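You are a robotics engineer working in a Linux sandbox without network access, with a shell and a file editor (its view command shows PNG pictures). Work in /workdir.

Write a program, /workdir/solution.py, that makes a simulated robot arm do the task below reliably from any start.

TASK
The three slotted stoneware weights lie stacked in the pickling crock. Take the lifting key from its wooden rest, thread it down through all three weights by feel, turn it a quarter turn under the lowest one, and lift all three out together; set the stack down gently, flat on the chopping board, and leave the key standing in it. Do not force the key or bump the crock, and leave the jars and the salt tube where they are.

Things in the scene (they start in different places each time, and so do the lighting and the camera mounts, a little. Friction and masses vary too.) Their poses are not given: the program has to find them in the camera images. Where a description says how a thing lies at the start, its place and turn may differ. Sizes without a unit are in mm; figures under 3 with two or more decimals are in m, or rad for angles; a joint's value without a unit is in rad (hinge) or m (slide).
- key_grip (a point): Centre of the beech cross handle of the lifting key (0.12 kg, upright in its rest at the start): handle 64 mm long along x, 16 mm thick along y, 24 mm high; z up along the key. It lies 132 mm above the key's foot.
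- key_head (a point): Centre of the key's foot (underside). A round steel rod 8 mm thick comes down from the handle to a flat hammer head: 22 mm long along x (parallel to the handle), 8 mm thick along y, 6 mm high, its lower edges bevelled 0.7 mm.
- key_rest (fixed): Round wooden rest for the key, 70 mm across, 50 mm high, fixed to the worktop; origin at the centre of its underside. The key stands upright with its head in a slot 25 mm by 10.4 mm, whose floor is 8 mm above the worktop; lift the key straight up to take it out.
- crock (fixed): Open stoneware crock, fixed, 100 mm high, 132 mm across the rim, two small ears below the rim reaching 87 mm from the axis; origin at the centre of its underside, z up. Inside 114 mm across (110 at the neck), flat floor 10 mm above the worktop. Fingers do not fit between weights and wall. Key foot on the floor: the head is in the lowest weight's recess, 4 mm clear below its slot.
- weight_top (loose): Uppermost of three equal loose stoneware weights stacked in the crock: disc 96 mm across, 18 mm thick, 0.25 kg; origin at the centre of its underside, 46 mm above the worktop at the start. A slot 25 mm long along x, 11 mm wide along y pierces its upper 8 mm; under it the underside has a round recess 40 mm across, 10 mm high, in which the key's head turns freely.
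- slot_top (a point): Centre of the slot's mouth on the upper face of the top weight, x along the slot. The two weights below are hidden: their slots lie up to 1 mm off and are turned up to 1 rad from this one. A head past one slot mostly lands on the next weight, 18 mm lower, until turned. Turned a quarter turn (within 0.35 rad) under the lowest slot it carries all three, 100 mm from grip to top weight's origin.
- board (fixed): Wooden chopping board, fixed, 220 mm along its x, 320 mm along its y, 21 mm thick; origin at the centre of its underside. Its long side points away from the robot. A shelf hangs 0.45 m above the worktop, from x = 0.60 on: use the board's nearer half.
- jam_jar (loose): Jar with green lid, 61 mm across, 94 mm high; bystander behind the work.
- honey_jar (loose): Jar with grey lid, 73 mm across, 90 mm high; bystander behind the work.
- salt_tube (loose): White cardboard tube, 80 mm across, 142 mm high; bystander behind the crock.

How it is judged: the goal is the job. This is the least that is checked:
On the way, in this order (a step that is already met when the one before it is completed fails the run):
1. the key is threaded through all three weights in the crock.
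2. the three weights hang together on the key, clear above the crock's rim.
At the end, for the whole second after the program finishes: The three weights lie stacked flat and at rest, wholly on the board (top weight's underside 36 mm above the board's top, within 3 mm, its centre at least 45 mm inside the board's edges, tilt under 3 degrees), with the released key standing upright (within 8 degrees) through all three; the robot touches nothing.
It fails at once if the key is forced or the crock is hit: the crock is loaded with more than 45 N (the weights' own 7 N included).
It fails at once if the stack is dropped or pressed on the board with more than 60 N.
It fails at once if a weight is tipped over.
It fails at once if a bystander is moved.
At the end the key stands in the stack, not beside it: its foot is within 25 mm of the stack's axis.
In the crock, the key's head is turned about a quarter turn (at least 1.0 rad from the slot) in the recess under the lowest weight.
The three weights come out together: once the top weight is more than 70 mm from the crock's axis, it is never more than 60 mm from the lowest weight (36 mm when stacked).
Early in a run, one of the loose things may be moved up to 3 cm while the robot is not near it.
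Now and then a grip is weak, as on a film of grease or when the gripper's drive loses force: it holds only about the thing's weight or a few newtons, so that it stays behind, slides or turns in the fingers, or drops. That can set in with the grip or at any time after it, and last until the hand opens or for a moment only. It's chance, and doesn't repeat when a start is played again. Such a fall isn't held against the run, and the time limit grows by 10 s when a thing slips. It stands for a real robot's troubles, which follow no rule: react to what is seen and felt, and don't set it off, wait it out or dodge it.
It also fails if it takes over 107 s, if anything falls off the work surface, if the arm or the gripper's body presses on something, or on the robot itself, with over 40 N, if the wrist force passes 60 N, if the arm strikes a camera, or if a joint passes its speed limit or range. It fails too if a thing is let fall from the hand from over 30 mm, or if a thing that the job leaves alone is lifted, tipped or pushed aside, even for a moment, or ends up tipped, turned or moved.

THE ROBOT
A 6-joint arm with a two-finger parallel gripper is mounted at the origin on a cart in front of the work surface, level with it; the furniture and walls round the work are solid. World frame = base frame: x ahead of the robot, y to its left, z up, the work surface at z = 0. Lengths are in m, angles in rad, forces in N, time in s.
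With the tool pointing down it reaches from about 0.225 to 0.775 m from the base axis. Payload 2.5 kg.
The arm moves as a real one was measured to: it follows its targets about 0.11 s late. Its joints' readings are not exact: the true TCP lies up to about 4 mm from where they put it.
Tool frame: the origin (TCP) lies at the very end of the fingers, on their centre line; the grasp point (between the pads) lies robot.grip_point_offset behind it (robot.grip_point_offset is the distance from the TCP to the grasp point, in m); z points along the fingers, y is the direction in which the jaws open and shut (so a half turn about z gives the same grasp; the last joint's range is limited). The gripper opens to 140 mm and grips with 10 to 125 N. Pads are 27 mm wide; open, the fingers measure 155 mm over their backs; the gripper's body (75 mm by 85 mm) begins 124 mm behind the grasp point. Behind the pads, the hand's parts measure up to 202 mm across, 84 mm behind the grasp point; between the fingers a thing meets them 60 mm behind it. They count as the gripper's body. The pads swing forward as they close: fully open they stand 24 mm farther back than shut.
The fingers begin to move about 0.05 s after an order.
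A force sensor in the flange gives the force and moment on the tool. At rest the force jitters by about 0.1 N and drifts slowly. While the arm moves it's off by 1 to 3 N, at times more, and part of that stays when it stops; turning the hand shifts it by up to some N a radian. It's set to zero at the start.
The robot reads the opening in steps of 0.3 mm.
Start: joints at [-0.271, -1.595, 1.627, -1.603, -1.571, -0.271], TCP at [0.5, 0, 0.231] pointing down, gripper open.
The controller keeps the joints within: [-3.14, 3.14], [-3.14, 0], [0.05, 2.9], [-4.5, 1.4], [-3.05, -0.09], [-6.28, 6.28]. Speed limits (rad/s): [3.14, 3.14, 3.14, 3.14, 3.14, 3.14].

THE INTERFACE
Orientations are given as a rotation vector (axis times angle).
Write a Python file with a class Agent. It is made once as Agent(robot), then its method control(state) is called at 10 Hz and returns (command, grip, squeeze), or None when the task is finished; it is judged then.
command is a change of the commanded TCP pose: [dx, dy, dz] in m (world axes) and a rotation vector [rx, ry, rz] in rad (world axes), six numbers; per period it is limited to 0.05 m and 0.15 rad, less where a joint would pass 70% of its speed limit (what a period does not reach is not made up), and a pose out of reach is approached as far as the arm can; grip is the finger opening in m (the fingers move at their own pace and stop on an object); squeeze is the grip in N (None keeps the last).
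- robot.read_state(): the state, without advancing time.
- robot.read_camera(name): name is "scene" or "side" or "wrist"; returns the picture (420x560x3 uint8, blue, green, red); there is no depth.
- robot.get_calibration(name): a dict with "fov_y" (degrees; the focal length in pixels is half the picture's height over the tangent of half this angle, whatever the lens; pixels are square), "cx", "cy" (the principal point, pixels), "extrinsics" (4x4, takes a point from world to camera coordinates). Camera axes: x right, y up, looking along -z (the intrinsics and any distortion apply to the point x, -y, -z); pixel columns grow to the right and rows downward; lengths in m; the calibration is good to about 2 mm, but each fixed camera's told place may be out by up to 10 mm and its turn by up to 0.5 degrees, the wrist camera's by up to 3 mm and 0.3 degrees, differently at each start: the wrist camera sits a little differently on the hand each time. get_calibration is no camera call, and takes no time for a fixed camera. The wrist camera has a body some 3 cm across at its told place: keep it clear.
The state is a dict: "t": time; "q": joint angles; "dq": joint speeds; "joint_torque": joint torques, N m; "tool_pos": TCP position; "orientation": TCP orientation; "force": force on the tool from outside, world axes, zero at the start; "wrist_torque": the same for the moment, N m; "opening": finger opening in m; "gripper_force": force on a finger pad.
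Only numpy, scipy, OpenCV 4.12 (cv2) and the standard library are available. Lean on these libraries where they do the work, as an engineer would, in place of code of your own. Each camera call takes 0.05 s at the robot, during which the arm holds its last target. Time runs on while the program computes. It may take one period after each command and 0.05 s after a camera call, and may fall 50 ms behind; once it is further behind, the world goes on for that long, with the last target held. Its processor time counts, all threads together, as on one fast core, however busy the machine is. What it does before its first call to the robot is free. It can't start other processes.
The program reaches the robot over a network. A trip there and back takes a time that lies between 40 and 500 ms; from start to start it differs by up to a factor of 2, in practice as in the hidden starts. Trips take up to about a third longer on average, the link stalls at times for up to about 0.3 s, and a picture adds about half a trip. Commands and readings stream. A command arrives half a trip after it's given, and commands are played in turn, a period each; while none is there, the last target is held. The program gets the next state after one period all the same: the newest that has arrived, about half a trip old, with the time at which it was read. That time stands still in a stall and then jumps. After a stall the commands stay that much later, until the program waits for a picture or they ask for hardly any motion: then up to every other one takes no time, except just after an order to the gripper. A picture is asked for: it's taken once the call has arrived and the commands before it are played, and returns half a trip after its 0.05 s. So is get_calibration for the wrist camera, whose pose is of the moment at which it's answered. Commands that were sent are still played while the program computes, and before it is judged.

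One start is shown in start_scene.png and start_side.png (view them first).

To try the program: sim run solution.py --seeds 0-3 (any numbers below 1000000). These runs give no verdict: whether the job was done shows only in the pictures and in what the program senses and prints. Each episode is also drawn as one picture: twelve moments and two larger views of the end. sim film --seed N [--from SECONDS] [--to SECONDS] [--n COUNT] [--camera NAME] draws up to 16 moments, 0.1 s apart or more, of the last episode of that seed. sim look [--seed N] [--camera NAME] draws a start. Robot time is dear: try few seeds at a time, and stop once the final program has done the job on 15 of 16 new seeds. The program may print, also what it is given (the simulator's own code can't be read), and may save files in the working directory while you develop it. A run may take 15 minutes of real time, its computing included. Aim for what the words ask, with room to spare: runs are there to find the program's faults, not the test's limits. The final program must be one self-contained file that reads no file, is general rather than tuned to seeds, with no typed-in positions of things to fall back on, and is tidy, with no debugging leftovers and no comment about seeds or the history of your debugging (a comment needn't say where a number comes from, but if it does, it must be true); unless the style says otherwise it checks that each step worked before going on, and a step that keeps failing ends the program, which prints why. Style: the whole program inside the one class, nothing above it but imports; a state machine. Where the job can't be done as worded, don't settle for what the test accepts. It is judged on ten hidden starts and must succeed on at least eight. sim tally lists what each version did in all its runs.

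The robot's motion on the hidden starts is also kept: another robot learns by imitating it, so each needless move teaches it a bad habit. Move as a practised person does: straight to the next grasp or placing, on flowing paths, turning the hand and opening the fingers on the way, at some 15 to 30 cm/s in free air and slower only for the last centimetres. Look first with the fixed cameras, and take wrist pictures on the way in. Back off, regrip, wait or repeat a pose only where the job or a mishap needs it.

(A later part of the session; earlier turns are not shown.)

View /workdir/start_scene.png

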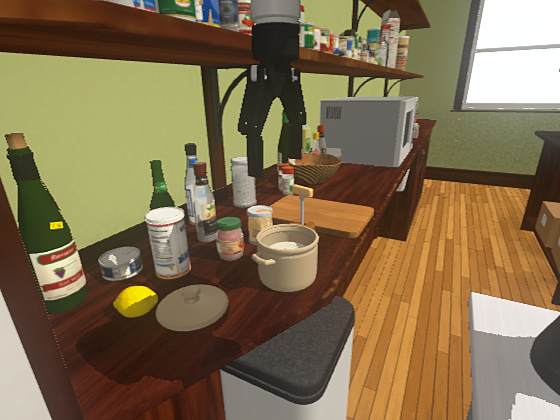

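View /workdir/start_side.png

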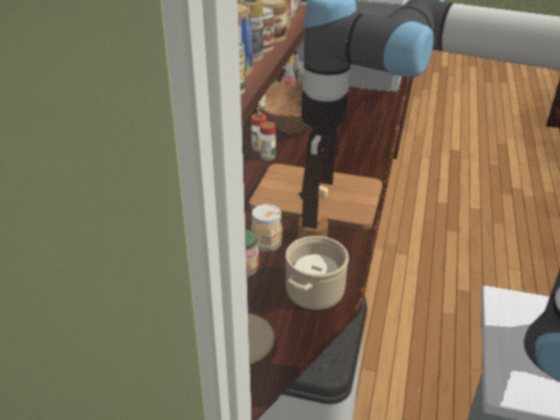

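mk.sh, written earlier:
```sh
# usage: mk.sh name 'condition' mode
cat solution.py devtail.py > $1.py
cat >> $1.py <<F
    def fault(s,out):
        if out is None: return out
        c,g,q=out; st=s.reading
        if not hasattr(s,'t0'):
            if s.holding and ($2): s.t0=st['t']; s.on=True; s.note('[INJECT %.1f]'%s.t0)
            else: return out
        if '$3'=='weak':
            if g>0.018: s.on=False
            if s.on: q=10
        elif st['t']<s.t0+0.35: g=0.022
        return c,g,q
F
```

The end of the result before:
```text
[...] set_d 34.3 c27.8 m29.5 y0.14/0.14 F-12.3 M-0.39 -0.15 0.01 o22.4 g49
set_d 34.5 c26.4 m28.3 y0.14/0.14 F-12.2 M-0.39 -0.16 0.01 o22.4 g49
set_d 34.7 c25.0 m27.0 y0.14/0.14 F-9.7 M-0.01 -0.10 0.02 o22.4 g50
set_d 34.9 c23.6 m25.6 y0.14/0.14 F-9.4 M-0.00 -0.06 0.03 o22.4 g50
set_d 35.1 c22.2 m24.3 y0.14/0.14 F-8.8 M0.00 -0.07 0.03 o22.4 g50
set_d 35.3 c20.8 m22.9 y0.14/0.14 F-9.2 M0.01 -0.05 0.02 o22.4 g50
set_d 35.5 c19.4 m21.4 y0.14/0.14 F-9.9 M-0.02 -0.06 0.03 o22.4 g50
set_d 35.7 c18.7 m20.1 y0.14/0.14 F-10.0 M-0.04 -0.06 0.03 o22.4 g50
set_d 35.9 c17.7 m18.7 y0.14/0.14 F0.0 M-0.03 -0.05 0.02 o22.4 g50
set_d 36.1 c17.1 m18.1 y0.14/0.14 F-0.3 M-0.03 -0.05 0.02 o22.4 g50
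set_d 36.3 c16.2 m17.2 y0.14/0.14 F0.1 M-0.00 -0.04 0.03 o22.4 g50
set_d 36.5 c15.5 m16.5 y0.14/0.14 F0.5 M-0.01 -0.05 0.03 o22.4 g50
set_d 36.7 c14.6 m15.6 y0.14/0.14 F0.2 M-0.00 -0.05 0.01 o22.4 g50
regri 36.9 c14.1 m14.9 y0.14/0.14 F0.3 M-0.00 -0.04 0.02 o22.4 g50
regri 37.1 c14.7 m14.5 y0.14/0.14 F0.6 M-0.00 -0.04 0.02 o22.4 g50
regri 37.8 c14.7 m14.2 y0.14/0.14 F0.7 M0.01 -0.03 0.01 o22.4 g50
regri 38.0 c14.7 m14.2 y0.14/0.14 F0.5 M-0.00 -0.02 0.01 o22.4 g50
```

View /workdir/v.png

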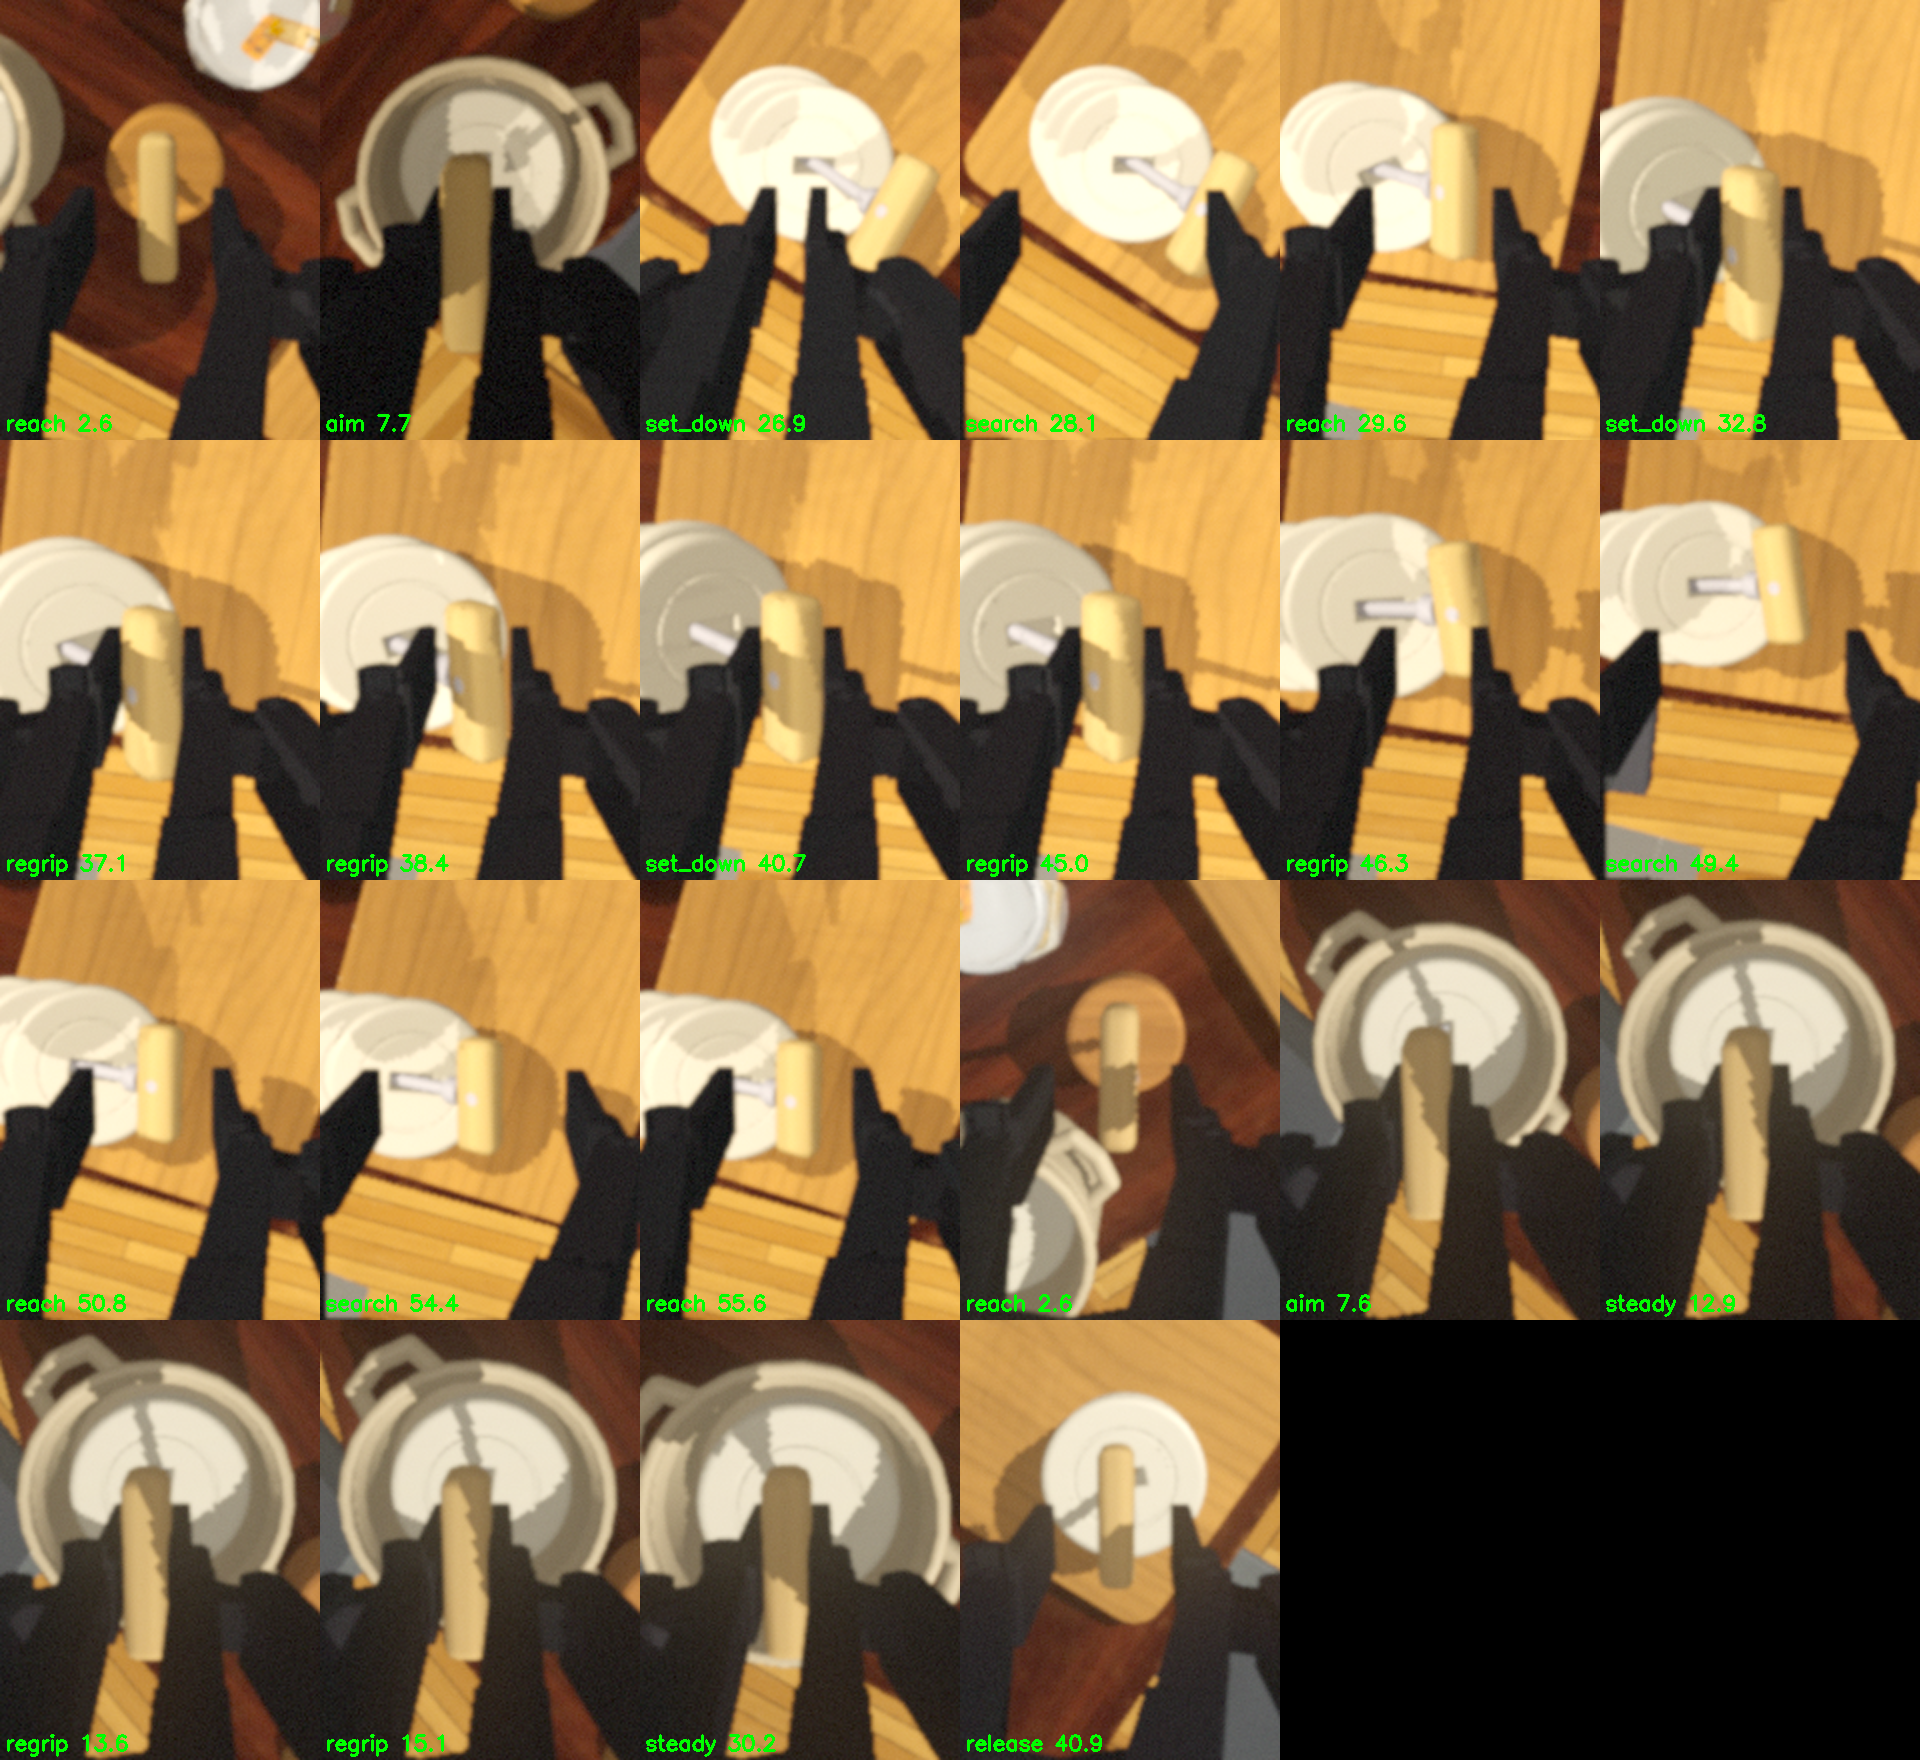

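```bash
cd /workdir && cat -n solution.py | sed -n 1,420p
```

```bash
cd /workdir && cat -n solution.py | sed -n '421,$p'; cat devtail.py; cat mk.sh; cat ed.py
```

```text
     1	from collections import Counter, deque
     2	from types import SimpleNamespace
     3	
     4	import cv2
     5	import numpy as np
     6	from scipy.optimize import least_squares
     7	from scipy.spatial.transform import Rotation
     8	
     9	
    10	class Agent:
    11	    """Threads the lifting key through three weights and carries them to the board.
    12	
    13	    A state machine. Each state is a generator method that yields once per control
    14	    period and returns the name of the next state:
    15	
    16	        look > reach > grasp > fetch > aim > thread > lock > carry > set_down > release
    17	
    18	    A grip that falters leads to `steady` or `regrip`, a key gone from the hand to
    19	    `search`; each rejoins the job where the key then is.
    20	
    21	    A hand pose is [x, y, z, yaw, lean] of the point between the pads that takes the
    22	    handle's centre; lean tilts the hand backwards about the jaws' axis, and the key
    23	    stays upright. Units: m, rad, N, s.
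    24	    """
    25	
    26	    # Heights of the surfaces that the key's foot can stand on.
    27	    REST_FLOOR = 0.008
    28	    REST_TOP = 0.050
    29	    WEIGHT_TOPS = (0.064, 0.046, 0.028)
    30	    CROCK_FLOOR = 0.010
    31	    CROCK_LEVELS = (*WEIGHT_TOPS, CROCK_FLOOR)
    32	    BOARD_TOP = 0.021
    33	
    34	    CROCK_RIM = 0.100
    35	    KEY_LENGTH = 0.132      # foot to handle centre
    36	    HEAD_PLAY = 0.004       # the key's rise before its head meets the lowest weight
    37	    GRIP_DEPTH = 0.040      # handle centre behind the TCP; deep, to keep the camera under the shelf
    38	    WRIST_MAX_X = 0.545     # beyond this the wrist comes too near the shelf
    39	    WRIST_HEIGHT = 0.27     # the shelf's height above the handle, at the least
    40	
    41	    PERIOD = 0.1
    42	    TOP_SPEED = 0.28
    43	    TOP_TURN = 1.35
    44	    FEEL_TURN = 0.5
    45	    FREE_LEAD = 0.0025      # command below the measured height while the foot sinks freely
    46	    NEAR_LEAD = 0.0010      # the same close to a surface
    47	    PRESS_LEAD = 0.0006     # the same while the foot bears on something: about 8 N
    48	    THROUGH = 0.002         # the foot is in a slot once it is this far below the surface
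    49	    OPEN = 0.045
    50	    SQUEEZE = 50.0
    51	    MAX_VISITS = 5
    52	
    53	    # ------------------------------------------------------------------ state machine
    54	
    55	    def __init__(self, robot):
    56	        self.robot = robot
    57	        self.handle_shape = self.rounded_box([0.0634, 0.016, 0.024], 0.006)   # as its outline appears
    58	        self.camera_shift = np.zeros(3)
    59	
    60	        self.reading = None
    61	        self.pose = None                    # commanded
    62	        self.opening = 0.14
    63	        self.force_zero = 0.0
    64	        self.pressed_heights = deque(maxlen=9)
    65	
    66	        self.crock = self.rest = self.board = self.target = None
    67	        self.slot = self.slot_yaw = None
    68	        self.slot_yaws = np.radians(np.arange(-90, 90, 2))
    69	        self.slot_votes = np.zeros(len(self.slot_yaws))
    70	
    71	        self.key = None                     # [x, y, z, yaw] of the handle while the key stands free
    72	        self.support = self.REST_FLOOR      # the surface the foot stands on or is bound for
    73	        self.holding = self.weak = self.locked = self.dropped = False
    74	        self.in_hand = np.zeros(2)          # the handle's offset, ahead and up, from its place
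    75	        self.height_doubt = 0.0
    76	        self.failed_searches = 0
    77	
    78	        self.visits = Counter()
    79	        self.enter("look")
    80	
    81	    def enter(self, name):
    82	        self.visits[name] += 1
    83	        if self.visits[name] > self.MAX_VISITS:
    84	            name = self.give_up(f"the step '{name}' keeps failing")
    85	        self.state = name
    86	        self.steps = None if name == "done" else getattr(self, name)()
    87	
    88	    def give_up(self, reason):
    89	        print(f"Stopped in '{self.state}': {reason}.")
    90	        return "done"
    91	
    92	    def control(self, state):
    93	        self.reading = state
    94	        if self.pose is None:
    95	            self.pose = self.measured_pose()
    96	        position, attitude = self.tool_frame(self.pose)
    97	        if self.holding:
    98	            self.watch_grip()
    99	        while self.state != "done":
   100	            try:
   101	                next(self.steps)
   102	            except StopIteration as finished:
   103	                self.enter(finished.value)
   104	            else:
   105	                new_position, new_attitude = self.tool_frame(self.pose)
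   106	                command = [*(new_position - position), *(new_attitude * attitude.inv()).as_rotvec()]
   107	                return command, self.opening, self.SQUEEZE
   108	        return None
   109	
   110	    def watch_grip(self):
   111	        if self.reading["opening"] < 0.010:
   112	            print("The key has left the hand.")
   113	            self.holding = self.weak = False
   114	            self.enter("search")
   115	        elif not self.gripping_firmly():
   116	            self.weak = True
   117	
   118	    def next_step(self):
   119	        """The state that takes the job on from where the held key is."""
   120	        if self.locked:
   121	            return "carry"
   122	        return "thread" if self.support in self.CROCK_LEVELS else "fetch"
   123	
   124	    def gripping_firmly(self):
   125	        return self.reading["gripper_force"] > 0.75 * self.SQUEEZE
   126	
   127	    # ------------------------------------------------------------------ states
   128	
   129	    def look(self):
   130	        """Find the crock, the key and the board before moving."""
   131	        scene, side = self.take_view("scene"), self.take_view("side")
   132	        wrist = self.take_view("wrist", find_mount=True)
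   133	        self.crock = self.find_crock([scene, side, wrist])
   134	        self.board = self.find_board(scene, wrist)
   135	        self.key = self.find_handle(wrist, self.find_rod(scene, side, wrist), 0.006, quality=0.1)
   136	        if self.key is None or self.board is None or not self.see_weights(wrist):
   137	            yield from self.wait(2)
   138	            return "look"
   139	        self.vote_on_slot_yaw(wrist)
   140	        self.rest = self.key[:2].copy()
   141	        self.target = self.place([-0.080, 0, 0], self.board[:3], self.board[3])[:2]
   142	        return "reach"
   143	
   144	    def reach(self):
   145	        """Come in above the handle, and measure it closely on the way down."""
   146	        self.opening = self.OPEN
   147	        x, y, z, yaw = self.key
   148	        overhang = max(0.0, x - self.WRIST_MAX_X)
   149	        lean = np.clip(overhang / (self.WRIST_HEIGHT * np.cos(yaw)), -0.22, 0.22)
   150	        yield from self.move([x, y, z + self.GRIP_DEPTH + 0.024, yaw, lean])
   151	        view = yield from self.still_view()
   152	        key = self.find_handle(view, self.key[:3], 0.024)
   153	        if key is None:
   154	            return "search"
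   155	        self.key = key
   156	        if self.support == self.REST_FLOOR:
   157	            self.rest = key[:2].copy()
   158	            if self.see_weights(view):
   159	                self.vote_on_slot_yaw(view)
   160	        return "grasp"
   161	
   162	    def grasp(self):
   163	        """Come down round the handle and close on it."""
   164	        yield from self.move([*self.key, self.pose[4]], speed=0.15)
   165	        self.in_hand, self.height_doubt = np.zeros(2), 0.0
   166	        if not (yield from self.close_fingers()):
   167	            return "search"
   168	        return self.next_step() if self.gripping_firmly() else "regrip"
   169	
   170	    def fetch(self):
   171	        """Draw the key out of its rest and bring it over the top slot."""
   172	        self.slot_yaw = self.nearest_turn(self.slot_yaws[self.slot_votes.argmax()], self.pose[3] / 3)
   173	        start = self.foot()[:2]
   174	        clear = self.CROCK_RIM + 0.016
   175	        path = self.move(self.foot_at(start, clear, self.pose[3]),
   176	                         self.foot_at(self.slot, clear, self.slot_yaw),
   177	                         self.foot_at(self.slot, self.WEIGHT_TOPS[0] + 0.014, self.slot_yaw),
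   178	                         overlaps=(0.35, 0.3), speed=(0.19, self.TOP_SPEED, 0.15))
   179	        for _ in path:
   180	            yield
   181	            if self.weak and np.linalg.norm(self.foot()[:2] - start) < 0.0005:
   182	                return "regrip"
   183	        self.support = self.WEIGHT_TOPS[0]
   184	        return "aim"
   185	
   186	    def aim(self):
   187	        """Measure the slot and the key in the hand in one picture."""
   188	        view = yield from self.still_view()
   189	        self.force_zero = self.reading["force"][2]
   190	        seen = self.see_weights(view)
   191	        if not self.grip_is_sound(view):
   192	            return "regrip"
   193	        return "thread" if seen else "aim"
   194	
   195	    def thread(self):
   196	        """Feel the head down through the slots, one weight after another."""
   197	        while self.support != self.CROCK_FLOOR:
   198	            level = self.CROCK_LEVELS.index(self.support)
   199	            yaw_before = self.pose[3]
   200	            through = yield from self.find_slot(level)
   201	            if self.weak:
   202	                return "steady"
   203	            if not through:
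   204	                self.failed_searches += 1
   205	                if self.failed_searches > 1:
   206	                    return self.give_up(f"the slot of weight {level + 1} from the top was not found")
   207	                return "regrip"
   208	            if level == 0:
   209	                self.slot_yaw = self.pose[3]
   210	            elif self.pose[3] == yaw_before:
   211	                # A key that slides up in the fingers also feels like an open slot.
   212	                up = self.in_hand[1]
   213	                if not self.grip_is_sound((yield from self.still_view())) or self.in_hand[1] > up + 0.007:
   214	                    return "regrip"
   215	            self.support = self.CROCK_LEVELS[level + 1]
   216	        return "lock"
   217	
   218	    def lock(self):
   219	        """Touch the crock's floor, then give the head its quarter turn in the recess."""
   220	        if not (yield from self.touch(self.CROCK_FLOOR)):
   221	            return "regrip"
   222	        error = self.felt_height() - self.CROCK_FLOOR
   223	        if self.weak or error > 0.003 + self.height_doubt:
   224	            return "steady"
   225	        self.in_hand[1] -= error
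   226	        self.height_doubt = 0.0
   227	        axis, yaw = self.foot()[:2], self.pose[3]
   228	        height = self.CROCK_FLOOR + self.HEAD_PLAY / 3
   229	        yield from self.move(self.foot_at(axis, height, yaw),
   230	                             self.foot_at(axis, height, yaw - np.copysign(np.pi / 2, yaw)),
   231	                             overlaps=(0.2,))
   232	        self.locked = True
   233	        return "steady" if self.weak else "carry"
   234	
   235	    def carry(self):
   236	        """Lift the stack clear of the rim and bring it over the board."""
   237	        yaw, start, floor = self.pose[3], self.foot()[:2], self.support
   238	        self.force_zero = self.reading["force"][2]
   239	        clear = floor + 0.050 if floor == self.BOARD_TOP else self.CROCK_RIM + self.HEAD_PLAY + 0.018
   240	        shaft = self.crock if floor == self.CROCK_FLOOR else start
   241	        path = self.move(self.foot_at(start, floor + self.HEAD_PLAY + 0.002, yaw),
   242	                         self.foot_at(shaft, clear, yaw),
   243	                         self.foot_at(self.target, clear, yaw),
   244	                         self.foot_at(self.target, clear if self.dropped else self.BOARD_TOP + 0.009, yaw),
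   245	                         overlaps=(0.15, 0.35, 0.7), speed=(0.1, 0.17, self.TOP_SPEED, 0.15))
   246	        loads = []
   247	        for _ in path:
   248	            yield
   249	            if np.linalg.norm(self.foot()[:2] - shaft) < 0.008:
   250	                if self.felt_height() > floor + (0.040 if self.dropped else 0.010):
   251	                    loads.append(self.load())
   252	                if self.weak or (len(loads) > 2 and min(loads) > -3.0):
   253	                    return "regrip"
   254	            elif self.weak and np.linalg.norm(self.foot()[:2] - self.target) < 0.02:
   255	                break
   256	        self.support = self.BOARD_TOP
   257	        return "set_down"
   258	
   259	    def set_down(self):
   260	        """Lower until the board takes the weights, then until it takes the key."""
   261	        if self.weak or self.dropped:
   262	            seen = self.measure_key((yield from self.still_view()))
   263	            safe = self.BOARD_TOP + self.HEAD_PLAY + self.safe_gap(seen)
   264	            yield from self.move(self.foot_at(self.target, safe, self.pose[3]), speed=0.12)
   265	        hanging = []
   266	        while len(hanging) < 3 or self.load() < np.median(hanging) + 3.5:
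   267	            if self.foot()[2] < self.BOARD_TOP - 0.002:
   268	                break
   269	            hanging.append(self.load())
   270	            self.pose[2] -= 0.007 * self.PERIOD
   271	            yield
   272	        yield from self.wait(2)
   273	        self.force_zero = self.reading["force"][2]
   274	        self.height_doubt = 0.004       # the arm's error differs between crock and board
   275	        if not (yield from self.touch(self.BOARD_TOP)) and not self.weak:
   276	            return "regrip"
   277	        return "release"
   278	
   279	    def release(self):
   280	        """Let go, rise clear of the handle and see that the key stands."""
   281	        handle = np.array([*self.foot()[:2], self.BOARD_TOP + self.KEY_LENGTH])
   282	        yield from self.let_go(self.OPEN)
   283	        yield from self.move([*handle[:2], handle[2] + self.GRIP_DEPTH + 0.030, *self.pose[3:]], speed=0.15)
   284	        key = self.find_handle((yield from self.still_view()), handle, 0.024)
   285	        if key is None or np.linalg.norm(key[:2] - handle[:2]) > 0.014:
   286	            return "search"
   287	        print("The stack stands on the board with the key in it.")
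   288	        return "done"
   289	
   290	    def steady(self):
   291	        """The grip faltered in the crock: go on if it holds again, from where the key now is."""
   292	        if not self.grip_is_sound((yield from self.still_view())):
   293	            return "regrip"
   294	        self.update_level()
   295	        return self.next_step()
   296	
   297	    def regrip(self):
   298	        """Stand the key on what lies under it, ease the fingers and close them afresh."""
   299	        print("Taking the key afresh.")
   300	        seen = self.measure_key((yield from self.still_view()))
   301	        axis, bottom = self.foot()[:2], self.support
   302	        if self.support == self.WEIGHT_TOPS[0]:
   303	            axis, bottom = self.slot, self.WEIGHT_TOPS[1]
   304	        safe = self.support + self.safe_gap(seen)
   305	        if self.foot()[2] > safe:
   306	            yield from self.move(self.foot_at(axis, safe, self.pose[3]), speed=0.08)
   307	        self.height_doubt = 0.0
   308	
   309	        if self.support not in self.WEIGHT_TOPS:
   310	            yield from self.touch(bottom)
   311	            yield from self.let_go(0.028)
   312	            self.measure_key((yield from self.still_view()))
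   313	            self.update_level()
   314	            self.key = np.array([*self.foot()[:2], self.support + self.KEY_LENGTH, self.pose[3]])
   315	            return "grasp"
   316	
   317	        # Astride a slot the key soon topples, so here the fingers part for an instant only.
   318	        # A weak grip first slides back down the handle; the foot keeps its place.
   319	        ahead = self.in_hand[0]
   320	        self.in_hand[1] = max(0.0, self.in_hand[1])
   321	        yield from self.touch(bottom)
   322	        yield from self.let_go(0.022, periods=2)
   323	        self.opening = 0.0
   324	        yield from self.wait(4)
   325	        if not (yield from self.close_fingers()):
   326	            return "search"
   327	        self.measure_key((yield from self.still_view()))
   328	        self.in_hand[0] = ahead
   329	        self.update_level()
   330	        return "thread"
   331	
   332	    def safe_gap(self, seen):
   333	        """How near a surface a key that may have slid can be brought without feeling for it."""
   334	        return max(0.0, self.in_hand[1]) + (0.007 if seen else self.GRIP_DEPTH)
   335	
   336	    def update_level(self):
   337	        """While threading, take the surface under the foot from the foot's height."""
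   338	        if self.support in self.CROCK_LEVELS and not self.locked:
   339	            below = [level for level in self.CROCK_LEVELS if level < self.foot()[2] + 0.006]
   340	            self.support = max(below, default=self.CROCK_FLOOR)
   341	
   342	    def search(self):
   343	        """Look from above for a key that has stayed behind or come down standing."""
   344	        spot = self.measured_pose()[:2]
   345	        self.dropped = self.locked
   346	        self.opening = 0.07
   347	        height = max(self.pose[2], self.surface_under(spot) + self.KEY_LENGTH + self.GRIP_DEPTH + 0.024)
   348	        yield from self.move([*self.pose[:2], height, *self.pose[3:]],
   349	                             [*spot, height, *self.pose[3:]], overlaps=(0.2,))
   350	        view = yield from self.still_view()
   351	        for radius, quality in ((0.08, 0.0), (0.025, 0.4)):
   352	            self.support = self.surface_under(spot)
   353	            self.key = self.find_handle(view, np.array([*spot, self.support + self.KEY_LENGTH]), radius, quality)
   354	            if self.key is None:
   355	                return self.give_up("no standing key is in sight")
   356	            spot = self.key[:2]
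   357	        return "reach"
   358	
   359	    def surface_under(self, spot):
   360	        """Height of whatever carries a key that stands at this spot."""
   361	        if np.linalg.norm(spot - self.crock) < 0.04:
   362	            if self.locked:
   363	                return self.CROCK_FLOOR
   364	            return self.support if self.support in self.CROCK_LEVELS else self.WEIGHT_TOPS[0]
   365	        if np.linalg.norm(spot - self.rest) < 0.035:
   366	            return self.REST_TOP if self.locked else self.REST_FLOOR
   367	        on_board = self.place([*(spot - self.board[:2]), 0], 0, -self.board[3])[:2]
   368	        return self.BOARD_TOP if np.all(np.abs(on_board) < [0.16, 0.11]) else 0.0
   369	
   370	    # ------------------------------------------------------------------ feeling
   371	
   372	    def load(self):
   373	        """Upward force on the tool since it was last zeroed."""
   374	        return self.reading["force"][2] - self.force_zero
   375	
   376	    def felt_height(self):
   377	        """Measured height of the held key's foot."""
   378	        return self.measured_pose()[2] + self.in_hand[1] - self.KEY_LENGTH
   379	
   380	    def blocked(self):
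   381	        """The foot bears on something: the force has risen or the hand no longer sinks."""
   382	        heights = self.pressed_heights
   383	        return self.load() > 4.0 or (len(heights) == heights.maxlen and np.ptp(heights) < 0.0002)
   384	
   385	    def passed(self, surface):
   386	        return self.felt_height() < surface - self.THROUGH - self.height_doubt
   387	
   388	    def press(self, surface):
   389	        """Sink towards a surface while free, bear gently when blocked.
   390	
   391	        The command leads the measured height by a short distance only, which bounds
   392	        the force however late the readings arrive and whatever is in the way.
   393	        """
   394	        gap = self.felt_height() - surface - self.height_doubt
   395	        lead = self.PRESS_LEAD if self.blocked() else np.clip(gap, self.NEAR_LEAD, self.FREE_LEAD)
   396	        target = self.measured_pose()[2] - lead
   397	        self.pose[2] = target if self.load() > 12 else min(self.pose[2], target)
   398	        self.pressed_heights.append(self.felt_height())
   399	
   400	    def touch(self, surface):
   401	        """Sink until the foot meets something; False if it passes the surface unopposed."""
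   402	        self.pressed_heights.clear()
   403	        while not self.blocked():
   404	            if self.passed(surface):
   405	                return False
   406	            self.press(surface)
   407	            yield
   408	        self.pose[2] = self.measured_pose()[2]
   409	        return True
   410	
   411	    def find_slot(self, level):
   412	        """Bear on a weight and turn until the head drops in; failing that, try a little aside."""
   413	        surface = self.WEIGHT_TOPS[level]
   414	        for attempt, shift in enumerate(0.0018 * np.array([[0, 0], [0, 1], [0, -1], [1, 0], [-1, 0]])):
   415	            foot, yaw = self.foot(), self.pose[3]
   416	            axis = self.slot + self.place([*shift, 0], 0, self.slot_yaw)[:2]
   417	            above = surface + self.height_doubt + 0.002
   418	            if level == 0 and foot[2] > above:
   419	                yield from self.move(self.foot_at(axis, above, yaw), speed=0.05)
   420	            elif np.linalg.norm(axis - foot[:2]) > 0.0005:
```

```text
   421	                yield from self.move(self.foot_at(foot[:2], foot[2] + 0.002, yaw),
   422	                                     self.foot_at(axis, foot[2] + 0.002, yaw), overlaps=(0.1,))
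   423	            spread = 1.15 if level else (0.3 if attempt < 3 else np.pi / 2)
   424	            side = 1.0 if yaw < self.slot_yaw + 0.05 else -1.0
   425	            ends = [self.slot_yaw + side * spread, self.slot_yaw - side * spread]
   426	            if abs(yaw - ends[1]) < 0.05:
   427	                ends.pop()
   428	            if (yield from self.sweep(axis, surface, ends)):
   429	                self.slot = axis
   430	                self.force_zero = self.reading["force"][2]
   431	                return True
   432	            if self.weak:
   433	                break
   434	        return False
   435	
   436	    def sweep(self, axis, surface, ends):
   437	        """Turn towards each yaw of `ends` for as long as the head bears on the weight."""
   438	        start = settle_yaw = self.pose[3]
   439	        direction = 0.0
   440	        self.pressed_heights.clear()
   441	        while ends and not self.weak:
   442	            if self.passed(surface):
   443	                return True
   444	            self.press(surface)
   445	            yaw = self.pose[3]
   446	            if self.blocked():
   447	                direction = np.sign(ends[0] - yaw)
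   448	                tried = (yaw - start) * direction < -0.2
   449	                step = self.FEEL_TURN * self.PERIOD * (2 if tried else 1)
   450	                yaw += np.clip(ends[0] - yaw, -step, step)
   451	                if abs(yaw - ends[0]) < 1e-6:
   452	                    ends = ends[1:]
   453	                settle_yaw = None
   454	            else:
   455	                # The hand has turned on since the force gave way; take that back.
   456	                if settle_yaw is None:
   457	                    settle_yaw = self.measured_pose()[3] + 0.08 * direction
   458	                yaw += np.clip(settle_yaw - yaw, -0.06, 0.06)
   459	            self.pose = self.foot_at(axis, self.foot()[2], yaw)
   460	            yield
   461	        return False
   462	
   463	    # ------------------------------------------------------------------ moving
   464	
   465	    def tool_frame(self, pose):
   466	        """Position and attitude of the TCP for a hand pose."""
   467	        attitude = Rotation.from_euler("xyz", [np.pi, -pose[4], pose[3]])
   468	        return pose[:3] + attitude.apply([0, 0, self.GRIP_DEPTH]), attitude
   469	
   470	    def measured_pose(self):
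   471	        ahead, _, along = Rotation.from_rotvec(self.reading["orientation"]).as_matrix().T
   472	        position = self.reading["tool_pos"] - self.GRIP_DEPTH * along
   473	        return np.array([*position, np.arctan2(ahead[1], ahead[0]), np.arcsin(ahead[2])])
   474	
   475	    def foot_offset(self):
   476	        return np.array([self.in_hand[0], 0, self.in_hand[1] - self.KEY_LENGTH])
   477	
   478	    def foot(self):
   479	        """Commanded position of the held key's foot."""
   480	        return self.place(self.foot_offset(), self.pose[:3], self.pose[3])
   481	
   482	    def foot_at(self, axis, height, yaw):
   483	        """Hand pose that puts the held key's foot at the given place."""
   484	        return np.array([*self.place(-self.foot_offset(), [*axis, height], yaw), yaw, self.pose[4]])
   485	
   486	    @staticmethod
   487	    def nearest_turn(yaw, reference):
   488	        """The yaw, give or take half turns, that lies nearest to the reference."""
   489	        return reference + (yaw - reference + np.pi / 2) % np.pi - np.pi / 2
   490	
   491	    def move(self, *waypoints, overlaps=(), speed=TOP_SPEED):
   492	        """Minimum-jerk legs; each starts its overlap (s) before the last one ends."""
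   493	        origin = self.pose.copy()
   494	        legs = np.diff([origin, *waypoints], axis=0)
   495	        lengths = np.linalg.norm(legs[:, :3], axis=1)
   496	        durations = np.maximum.reduce([1.875 * lengths / speed,
   497	                                       1.875 * np.linalg.norm(legs[:, 3:], axis=1) / self.TOP_TURN,
   498	                                       0.25 + 1.5 * np.sqrt(lengths)])
   499	        starts = np.cumsum([0, *np.maximum(0.1, durations[:-1] - overlaps[:len(legs) - 1])])
   500	        for tick in range(1, int(np.ceil((starts + durations).max() / self.PERIOD)) + 1):
   501	            u = np.clip((tick * self.PERIOD - starts) / durations, 0, 1)
   502	            self.pose = origin + (10 * u**3 - 15 * u**4 + 6 * u**5) @ legs
   503	            yield
   504	
   505	    @staticmethod
   506	    def wait(periods):
   507	        for _ in range(periods):
   508	            yield
   509	
   510	    def let_go(self, opening, periods=4):
   511	        """Let the arm unload, then open the fingers."""
   512	        yield from self.wait(2)
   513	        self.holding = self.weak = False
   514	        self.opening = opening
   515	        yield from self.wait(periods)
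   516	
   517	    def close_fingers(self):
   518	        """Close; True if the handle is between the pads."""
   519	        self.opening = 0.0
   520	        for _ in range(12):
   521	            yield
   522	            if self.gripping_firmly():
   523	                break
   524	        widest = 0.029 if self.dropped else 0.019       # a fallen stack may leave the handle aslant
   525	        self.holding = 0.012 < self.reading["opening"] < widest
   526	        return self.holding
   527	
   528	    # ------------------------------------------------------------------ pictures
   529	
   530	    def still_view(self):
   531	        yield from self.wait(2)
   532	        view = self.take_view("wrist")
   533	        self.reading = self.robot.read_state()
   534	        return view
   535	
   536	    def take_view(self, name, find_mount=False):
   537	        """A picture with its projection matrix and its blue-to-red ratio, `pale`.
   538	
   539	        That ratio tells wood, stoneware and steel apart in light and in shadow alike,
   540	        once the washing out of bright pixels is allowed for.
   541	        """
   542	        picture = self.robot.read_camera(name)
   543	        calibration = self.robot.get_calibration(name)
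   544	        focal = picture.shape[0] / 2 / np.tan(np.radians(calibration["fov_y"]) / 2)
   545	        lens = np.array([[focal, 0, calibration["cx"]], [0, focal, calibration["cy"]], [0, 0, 1]])
   546	        lens = lens @ np.diag([1, -1, -1])
   547	        extrinsics = np.array(calibration["extrinsics"])[:3]
   548	        colour = cv2.GaussianBlur(picture.astype(np.float32), (0, 0), 0.7)
   549	        blue, green, red = cv2.split(colour)
   550	        washed_out = np.interp(red, [130, 210, 255], [1.0, 1.06, 1.14]).astype(np.float32)
   551	        view = SimpleNamespace(colour=colour, matrix=lens @ extrinsics,
   552	                               pale=np.minimum((blue + 5) / (red + 5) / washed_out, 1.1),
   553	                               yellow=green > 0.58 * red,
   554	                               lit=np.maximum(blue, red) > 45)
   555	        if find_mount:
   556	            self.camera_shift = extrinsics[:, :3] @ self.pad_shift(view)
   557	        if name == "wrist":
   558	            view.matrix[:, 3] += lens @ self.camera_shift
   559	        return view
   560	
   561	    def pad_shift(self, view):
   562	        """How far the fully open pads appear from where they are: the camera mount's error."""
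   563	        edges = np.array([[[-0.0090, 0.0700, 0.0273], [0.0090, 0.0700, 0.0273]],
   564	                          [[0.0116, 0.0785, 0.0320], [0.0116, 0.0785, 0.0600]],
   565	                          [[-0.0116, 0.0700, 0.0320], [-0.0116, 0.0700, 0.0550]]])
   566	        edges = np.vstack([edges, edges * [1, -1, 1]])
   567	        points = np.linspace(edges[:, 0], edges[:, 1], 8)
   568	        tcp, _ = self.tool_frame(self.pose)
   569	        points = self.place(points.reshape(-1, 3), tcp, self.pose[3]).reshape(8, -1, 3)
   570	        along = np.gradient(self.project(view, points), axis=0).reshape(-1, 2)
   571	        normals = along[:, ::-1] * [1, -1] / np.linalg.norm(along, axis=1, keepdims=True)
   572	        points = points.reshape(-1, 3)
   573	        shift = np.zeros(3)
   574	        for reach in (8, 5):
   575	            pixels = self.project(view, points + shift)
   576	            offsets = np.arange(-reach, reach + 0.1, 0.25)
   577	            red = self.sample(view.colour[..., 2], self.rays(pixels, normals, offsets))
   578	            slope = np.abs(np.gradient(red, axis=1))
   579	            found = self.peak(slope, offsets, offsets[(slope / (red + 20)).argmax(axis=1)], 2.5)
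   580	            pixels = pixels + normals * found[:, None]
   581	            shift = least_squares(
   582	                lambda s: ((self.project(view, points + s) - pixels) * normals).sum(axis=1),
   583	                shift, loss="soft_l1", f_scale=0.5, x_scale=1e-3).x
   584	        return shift
   585	
   586	    # ------------------------------------------------------------------ finding things
   587	
   588	    def workspace(self, step, z):
   589	        return self.grid(np.arange(0.3, 0.7, step), np.arange(-0.35, 0.35, step), z)
   590	
   591	    def find_crock(self, views):
   592	        """The place where every camera sees stoneware, with wood round the rim from above."""
   593	        spots = self.workspace(0.005, 0.0)
   594	        body = np.vstack([self.ring(0.055, z, 10) for z in (0.020, 0.095)])
   595	        score = sum(self.mean_over(v, (v.pale > 0.56) & (v.pale < 1) & v.lit, spots, body)
   596	                    for v in views)
   597	        score += self.mean_over(views[-1], views[-1].pale < 0.54, spots, self.ring(0.08, 0.095, 16))
   598	        return spots[score.argmax(), :2]
   599	
   600	    def find_rod(self, scene, side, wrist):
   601	        """Rough handle centre: atop a thin steel line that stands on the wooden rest."""
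   602	        spots = self.workspace(0.003, self.REST_FLOOR + self.KEY_LENGTH)
   603	        rod = np.outer(np.linspace(-0.070, -0.025, 7), [0, 0, 1])
   604	        score = self.mean_over(wrist, self.beech(wrist), spots, self.ring(0.005, 0, 4))
   605	        wood = (wrist.pale < 0.5) & wrist.yellow | ~wrist.lit
   606	        score += self.mean_over(wrist, wood, spots, self.ring(0.025, -0.090, 8))
   607	        for view, slack in ((scene, 11), (side, 17), (wrist, 5)):
   608	            ridge = cv2.morphologyEx(view.pale, cv2.MORPH_TOPHAT, np.ones((13, 13)))
   609	            steel = np.clip((ridge - 0.1) / 0.25, 0, 1) * (view.pale > 0.7) * view.lit
   610	            near_steel = cv2.dilate(steel, np.ones((slack, slack)))
   611	            score += self.mean_over(view, near_steel + 0.3 * steel, spots, rod)
   612	        return spots[score.argmax()]
   613	
   614	    def find_board(self, scene, wrist):
   615	        """Pose of the board's top face, x along its long side, or None."""
   616	        views = (scene, wrist)
   617	        # Light wood counts for the board, the dark worktop against it.
   618	        woods = [(v.yellow & (v.pale < 0.55)).astype(np.float32) - ~v.yellow for v in views]
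   619	        along, across = np.linspace(-0.13, 0.13, 7), np.linspace(-0.08, 0.08, 5)
   620	
   621	        def border(*margins):
   622	            """Three sides: past the near one lies the floor, of much the same wood."""
   623	            return np.vstack([side for m in margins for side in (
   624	                self.grid(along, [-0.11 - m, 0.11 + m]), self.grid([0.16 + m], across))])
   625	
   626	        def best_of(spots, yaws, inside, around, trust=(1, 1)):
   627	            score = sum(weight * self.contrast(view, wood, spots, yaws, inside, around)
   628	                        for weight, view, wood in zip(trust, views, woods))
   629	            i, j = np.unravel_index(score.argmax(), score.shape)
   630	            return spots[j], yaws[i], score.max()
   631	
   632	        spots = self.grid(np.arange(0.4, 0.75, 0.015), np.arange(-0.6, 0.6, 0.015), self.BOARD_TOP)
   633	        centre, yaw, score = best_of(spots, np.linspace(-0.3, 0.3, 5), border(-0.02), border(0.03))
   634	        steps = np.linspace(-0.03, 0.03, 16)
   635	        centre, yaw, _ = best_of(centre + self.grid(steps, steps), yaw + np.linspace(-0.16, 0.16, 9),
   636	                                 border(-0.003, -0.010), border(0.005, 0.014), trust=(1, 4))
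   637	        return np.array([*centre, yaw]) if score > 1.2 else None
   638	
   639	    def beech(self, view, on_handle=None):
   640	        """How like the handle each pixel is; sharper when given points that lie on it."""
   641	        tint, width = 0.54, 0.14
   642	        if on_handle is not None:
   643	            tint = np.median(self.sample(view.pale, self.project(view, on_handle)[None])) + 0.015
   644	            width = 0.085
   645	        return (np.exp(-((view.pale - tint) / width) ** 4) * view.lit * view.yellow).astype(np.float32)
   646	
   647	    def find_handle(self, view, near, radius, quality=0.4):
   648	        """Pose of the handle within `radius` of a point and at its height, or None."""
   649	        steps = np.arange(-radius, radius + 1e-4, max(0.002, radius / 20))
   650	        spots = near + self.grid(steps, steps)
   651	        along = np.linspace(-0.027, 0.027, 7)
   652	        inside = self.grid(along, [-0.004, 0, 0.004])
   653	        around = np.vstack([self.grid(along, [-0.017, 0.017]), self.grid([-0.04, 0.04], [-0.004, 0.004])])
   654	        yaws = np.arange(-np.pi / 2, np.pi / 2, 0.08)
   655	        score = self.contrast(view, self.beech(view), spots, yaws, inside, around)
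   656	        i, j = np.unravel_index(score.argmax(), score.shape)
   657	        (x, y, yaw), agreement = self.fit_outline(
   658	            view, self.beech(view, self.place(inside, spots[j], yaws[i])), 0.3, (6, 4, 2),
   659	            [*spots[j, :2], yaws[i]],
   660	            lambda p: self.place(self.handle_shape, [*p[:2], near[2]], p[2]))
   661	        if score.max() < 0.4 or agreement < quality:
   662	            return None
   663	        return np.array([x, y, near[2], self.nearest_turn(yaw, self.pose[3])])
   664	
   665	    def measure_key(self, view):
   666	        """Measure the handle between the fingers; False if it is not seen."""
   667	        def from_hand(points):
   668	            return self.place(points, self.pose[:3], self.pose[3])
   669	
   670	        beech = self.beech(view, from_hand(self.grid(np.linspace(-0.006, 0.016, 12), [0, 0.002], 0.012)))
   671	        offsets = self.grid(np.arange(-0.012, 0.0121, 0.001), np.arange(-0.052, 0.030, 0.002))[:, [0, 2, 1]]
   672	        inside = [[0.028, 0, -0.006], [0.015, 0, 0], [-0.015, 0, 0.008], [-0.028, 0, 0.009]]
   673	        beyond = [[0.035, 0, -0.008], [0.038, 0, -0.008], [-0.034, 0, 0.010], [-0.037, 0, 0.010]]
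   674	        score = self.contrast(view, beech, from_hand(offsets), [self.pose[3]], inside, beyond)[0]
   675	        score -= 10 * np.abs(offsets[:, 0])     # a slide is more likely up or down than along
   676	        (ahead, up), agreement = self.fit_outline(
   677	            view, beech, 0.3, (3, 2), offsets[score.argmax(), [0, 2]],
   678	            lambda p: from_hand(self.handle_shape + [p[0], 0, p[1]]), ends_only=True)
   679	        if score.max() < 0.5 or agreement < 0.3:
   680	            self.height_doubt = 0.006
   681	            return False
   682	        # A small offset in height is as likely the arm's error as a slide: feel it out.
   683	        slid = abs(up) > 0.006
   684	        self.in_hand = np.array([ahead, up if slid else 0.0])
   685	        self.height_doubt = 0.003 if slid else max(0.0, abs(up) - 0.0025)
   686	        return True
   687	
   688	    def grip_is_sound(self, view):
   689	        """The key is held firmly and, as far as can be seen, near enough its place."""
   690	        self.measure_key(view)
   691	        self.weak = not self.gripping_firmly()
   692	        return not self.weak and np.all(np.abs(self.in_hand) < [0.008, 0.022])
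   693	
   694	    def see_weights(self, view):
   695	        """Update the places of the crock and of the top weight's slot; False if not seen."""
   696	        crock, rim_agreement = self.fit_outline(view, view.pale, 0.1, (8, 3), self.crock,
   697	                                                lambda p: self.ring(0.066, 0.096) + [*p, 0])
   698	        steps = np.arange(-0.009, 0.0091, 0.001)
   699	        spots = self.grid(steps, steps) + [*crock, 0]
   700	        inner, outer = (self.project(view, spots[:, None] + self.ring(radius, 0.063))
   701	                        for radius in (0.0455, 0.0500))
   702	        stoneware = view.lit & (view.pale > 0.58)
   703	        fall = np.tanh((self.sample(view.pale, inner) - self.sample(view.pale, outer)) / 0.08)
   704	        score = (fall * self.sample(stoneware, inner) * self.sample(stoneware, outer)).mean(axis=1)
   705	        slot, agreement = self.fit_outline(view, view.pale, 0.03, (2, 1), spots[score.argmax(), :2],
   706	                                           lambda p: self.ring(0.0478, 0.063) + [*p, 0])
   707	        if min(agreement, rim_agreement) < 0.4:
   708	            return False
   709	        self.crock, self.slot = crock, slot
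   710	        return True
   711	
   712	    def vote_on_slot_yaw(self, view):
   713	        """Score each yaw by how much of the slot's outline is darker inside than out."""
   714	        along, across = np.linspace(-0.0105, 0.0105, 9), [-0.003, 0, 0.003]
   715	        inner = np.vstack([self.grid(along, [-0.0040, 0.0040]), self.grid([-0.0110, 0.0110], across)])
   716	        outer = np.vstack([self.grid(along, [-0.0075, 0.0075]), self.grid([-0.0145, 0.0145], across)])
   717	        steps = np.linspace(-0.001, 0.001, 5)
   718	        spots = (self.grid(steps, steps, self.WEIGHT_TOPS[0]) + [*self.slot, 0])[:, None]
   719	        shade = np.log(view.colour.mean(axis=2) + 1)
   720	        for i, yaw in enumerate(self.slot_yaws):
   721	            lip, hole = (self.sample(shade, self.project(view, spots + self.place(shape, 0, yaw)))
   722	                         for shape in (outer, inner))
   723	            self.slot_votes[i] += np.tanh((lip - hole) / 0.06).mean(axis=1).max()
   724	
   725	    # ------------------------------------------------------------------ image geometry
   726	
   727	    def fit_outline(self, view, feature, contrast, reaches, guess, model, ends_only=False):
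   728	        """Fit the silhouette of a convex model to where `feature` falls off outwards.
   729	
   730	        Returns the model's parameters and the share of the outline that agrees.
   731	        """
   732	        guess = np.array(guess, dtype=float)
   733	        for reach in reaches:
   734	            blend, normals = self.outline(view, model(guess))
   735	            if ends_only:
   736	                ends = np.abs(normals[:, 1]) > 0.8
   737	                blend, normals = blend[ends], normals[ends]
   738	            pixels = blend @ self.project(view, model(guess))
   739	            offsets = np.arange(-reach - 3, reach + 3.1, 0.5)
   740	            rays = self.rays(pixels, normals, offsets)
   741	            level = self.sample(feature * view.lit, rays)
   742	            fall = (level[:, :-12] - level[:, 12:] + level[:, 3:-9] - level[:, 9:-3]) / 2
   743	            slope = np.linalg.norm(np.gradient(self.sample(view.colour, rays), axis=1), axis=2)
   744	            found = self.peak(slope, offsets, offsets[fall.argmax(axis=1) + 6], 2.0)
   745	            seen = fall.max(axis=1) > contrast
   746	            if seen.sum() < 8:
   747	                return guess, 0.0
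   748	
   749	            def gaps(step):
   750	                moved = blend @ self.project(view, model(guess + step)) - pixels
   751	                return ((moved * normals).sum(axis=1) - found)[seen]
   752	
   753	            result = least_squares(gaps, np.zeros_like(guess), loss="soft_l1" if reach > 3 else "cauchy",
   754	                                   f_scale=0.5, x_scale="jac", max_nfev=25)
   755	            guess = guess + result.x
   756	        return guess, np.sum(np.abs(result.fun) < 1) / len(seen)
   757	
   758	    def outline(self, view, points, count=100):
   759	        """Even samples of the points' convex silhouette: blends of the points, and outward normals."""
   760	        pixels = self.project(view, points)
   761	        corners = cv2.convexHull(pixels.astype(np.float32), returnPoints=False)[:, 0]
   762	        following = np.roll(corners, -1)
   763	        sides = pixels[following] - pixels[corners]
   764	        lengths = np.linalg.norm(sides, axis=1)
   765	        ends = np.cumsum(lengths)
   766	        along = (np.arange(count) + 0.5) / count * ends[-1]
   767	        side = np.searchsorted(ends, along)
   768	        share = (ends[side] - along) / lengths[side]
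   769	        blend = np.zeros((count, len(points)))
   770	        blend[np.arange(count), corners[side]] = share
   771	        blend[np.arange(count), following[side]] = 1 - share
   772	        return blend, sides[side, ::-1] * [1, -1] / lengths[side, None]
   773	
   774	    @staticmethod
   775	    def rays(pixels, normals, offsets):
   776	        return pixels[:, None] + normals[:, None] * offsets[:, None]
   777	
   778	    @staticmethod
   779	    def peak(slope, offsets, near, window):
   780	        """Sub-pixel place of each ray's steepest change, close to `near`."""
   781	        weight = slope**2 * (np.abs(offsets - near[:, None]) <= window)
   782	        return weight @ offsets / (weight.sum(axis=1) + 1e-9)
   783	
   784	    def contrast(self, view, image, spots, yaws, inside, around):
   785	        """For each yaw and spot, how much higher the image is inside a shape than around it."""
   786	        return np.array([self.mean_over(view, image, spots, self.place(inside, 0, yaw))
   787	                         - self.mean_over(view, image, spots, self.place(around, 0, yaw)) for yaw in yaws])
   788	
   789	    def mean_over(self, view, image, spots, shape):
   790	        """Mean of the image over the shape's points, for the shape put at each spot."""
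   791	        return self.sample(image, self.project(view, spots[:, None] + shape)).mean(axis=1)
   792	
   793	    @staticmethod
   794	    def sample(image, pixels):
   795	        return cv2.remap(image.astype(np.float32, copy=False), pixels.astype(np.float32),
   796	                         None, cv2.INTER_LINEAR, borderMode=cv2.BORDER_REPLICATE)
   797	
   798	    @staticmethod
   799	    def project(view, points):
   800	        uvw = points @ view.matrix[:, :3].T + view.matrix[:, 3]
   801	        return uvw[..., :2] / uvw[..., 2:]
   802	
   803	    @staticmethod
   804	    def place(shape, position, yaw):
   805	        return Rotation.from_euler("z", yaw).apply(shape) + position
   806	
   807	    @staticmethod
   808	    def grid(xs, ys, z=0.0):
   809	        return np.stack(np.meshgrid(xs, ys, [z]), axis=-1).reshape(-1, 3)
   810	
   811	    @staticmethod
   812	    def ring(radius, z, count=64):
   813	        angles = np.linspace(0, 2 * np.pi, count, endpoint=False)
   814	        return np.column_stack([radius * np.cos(angles), radius * np.sin(angles), np.full(count, z)])
   815	
   816	    @staticmethod
   817	    def rounded_box(size, radius):
   818	        turn, rise = np.meshgrid(*[np.linspace(0, np.pi / 2, 5)] * 2)
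   819	        ball = np.stack([np.cos(turn) * np.cos(rise), np.sin(turn) * np.cos(rise), np.sin(rise)], axis=-1)
   820	        corner = radius * ball.reshape(-1, 3) + np.array(size) / 2 - radius
   821	        signs = np.stack(np.meshgrid(*[[-1, 1]] * 3), axis=-1).reshape(-1, 1, 3)
   822	        return (signs * corner).reshape(-1, 3)

import pickle as _pk
_Base=Agent
class Agent(_Base):
    def __init__(s,robot):
        s.log=[]; s.pics=[]; s.ev=[]
        class R:
            def read_camera(_,c): im=robot.read_camera(c); s.pics.append([s.state,c,im,None,s.pose.copy(),s.reading]); return im
            def get_calibration(_,c): k=robot.get_calibration(c); s.pics[-1][3]=k; return k
            def read_state(_): return robot.read_state()
        super().__init__(R())
    def note(s,m): print(m,end=' ')
    def dump(s):
        if s.rest is not None:
            if not hasattr(s,'name'): s.name='r_%d_%d'%(s.rest[0]*1e3,-s.rest[1]*1e3); print(s.name,end=' ')
            _pk.dump((s.log,s.pics),open('data/'+s.name+'.pk','wb'))
    def enter(s,n):
        if s.reading is not None: s.note('%s@%.1f'%(n,s.reading['t']))
        if n in('regrip','search','grasp'): s.dump()
        super().enter(n)
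    def measure_key(s,v):
        r=super().measure_key(v); s.note('[hand %.1f %.1f d%.1f %s]'%(*(s.in_hand*1e3),s.height_doubt*1e3,r)); return r
    def find_slot(s,l):
        r=yield from super().find_slot(l); s.note('[L%d %.2f @%.1f]'%(l,s.pose[3],s.reading['t'])); return r
    def sweep(s,*a):
        r=yield from super().sweep(*a)
        if not r: s.note('[SWEEPFAIL]')
        return r
    def fault(s,out): return out
    def control(s,st):
        w=s.weak
        out=super().control(st)
        if s.weak and not w: s.note('[WEAK %.1f gf %.1f]'%(st['t'],st['gripper_force']))
        s.log.append((s.state,s.pose.copy(),st,.132-s.in_hand[1],s.force_zero))
        if out is None or st['t']>105:
            s.dump(); print(); return None
        return s.fault(out)
# usage: mk.sh name 'condition' mode
cat solution.py devtail.py > $1.py
cat >> $1.py <<F
    def fault(s,out):
        if out is None: return out
        c,g,q=out; st=s.reading
        if not hasattr(s,'t0'):
            if s.holding and ($2): s.t0=st['t']; s.on=True; s.note('[INJECT %.1f]'%s.t0)
            else: return out
        if '$3'=='weak':
            if g>0.018: s.on=False
        elif '$3'=='drop' and st['t']<s.t0+0.35: g=0.022
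        return c,g,q
    def gripping_firmly(s):
        if '$3'=='weak' and getattr(s,'on',False): return False
        if '$3'=='blip' and hasattr(s,'t0') and s.reading['t']<s.t0+0.15: return False
        return super().gripping_firmly()
F
import re
def edit(*pairs):
    s=open('solution.py').read()
    for a,b in pairs:
        if a.startswith('def '):
            m=re.search(r'    '+re.escape(a)+r'\(.*?(?=\n\n    (def |@|# ---))',s,re.S); assert m,a
            s=s[:m.start()]+b.strip('\n')+s[m.end():]
        else:
            assert s.count(a)==1,(s.count(a),a); s=s.replace(a,b)
    open('solution.py','w').write(s)
```

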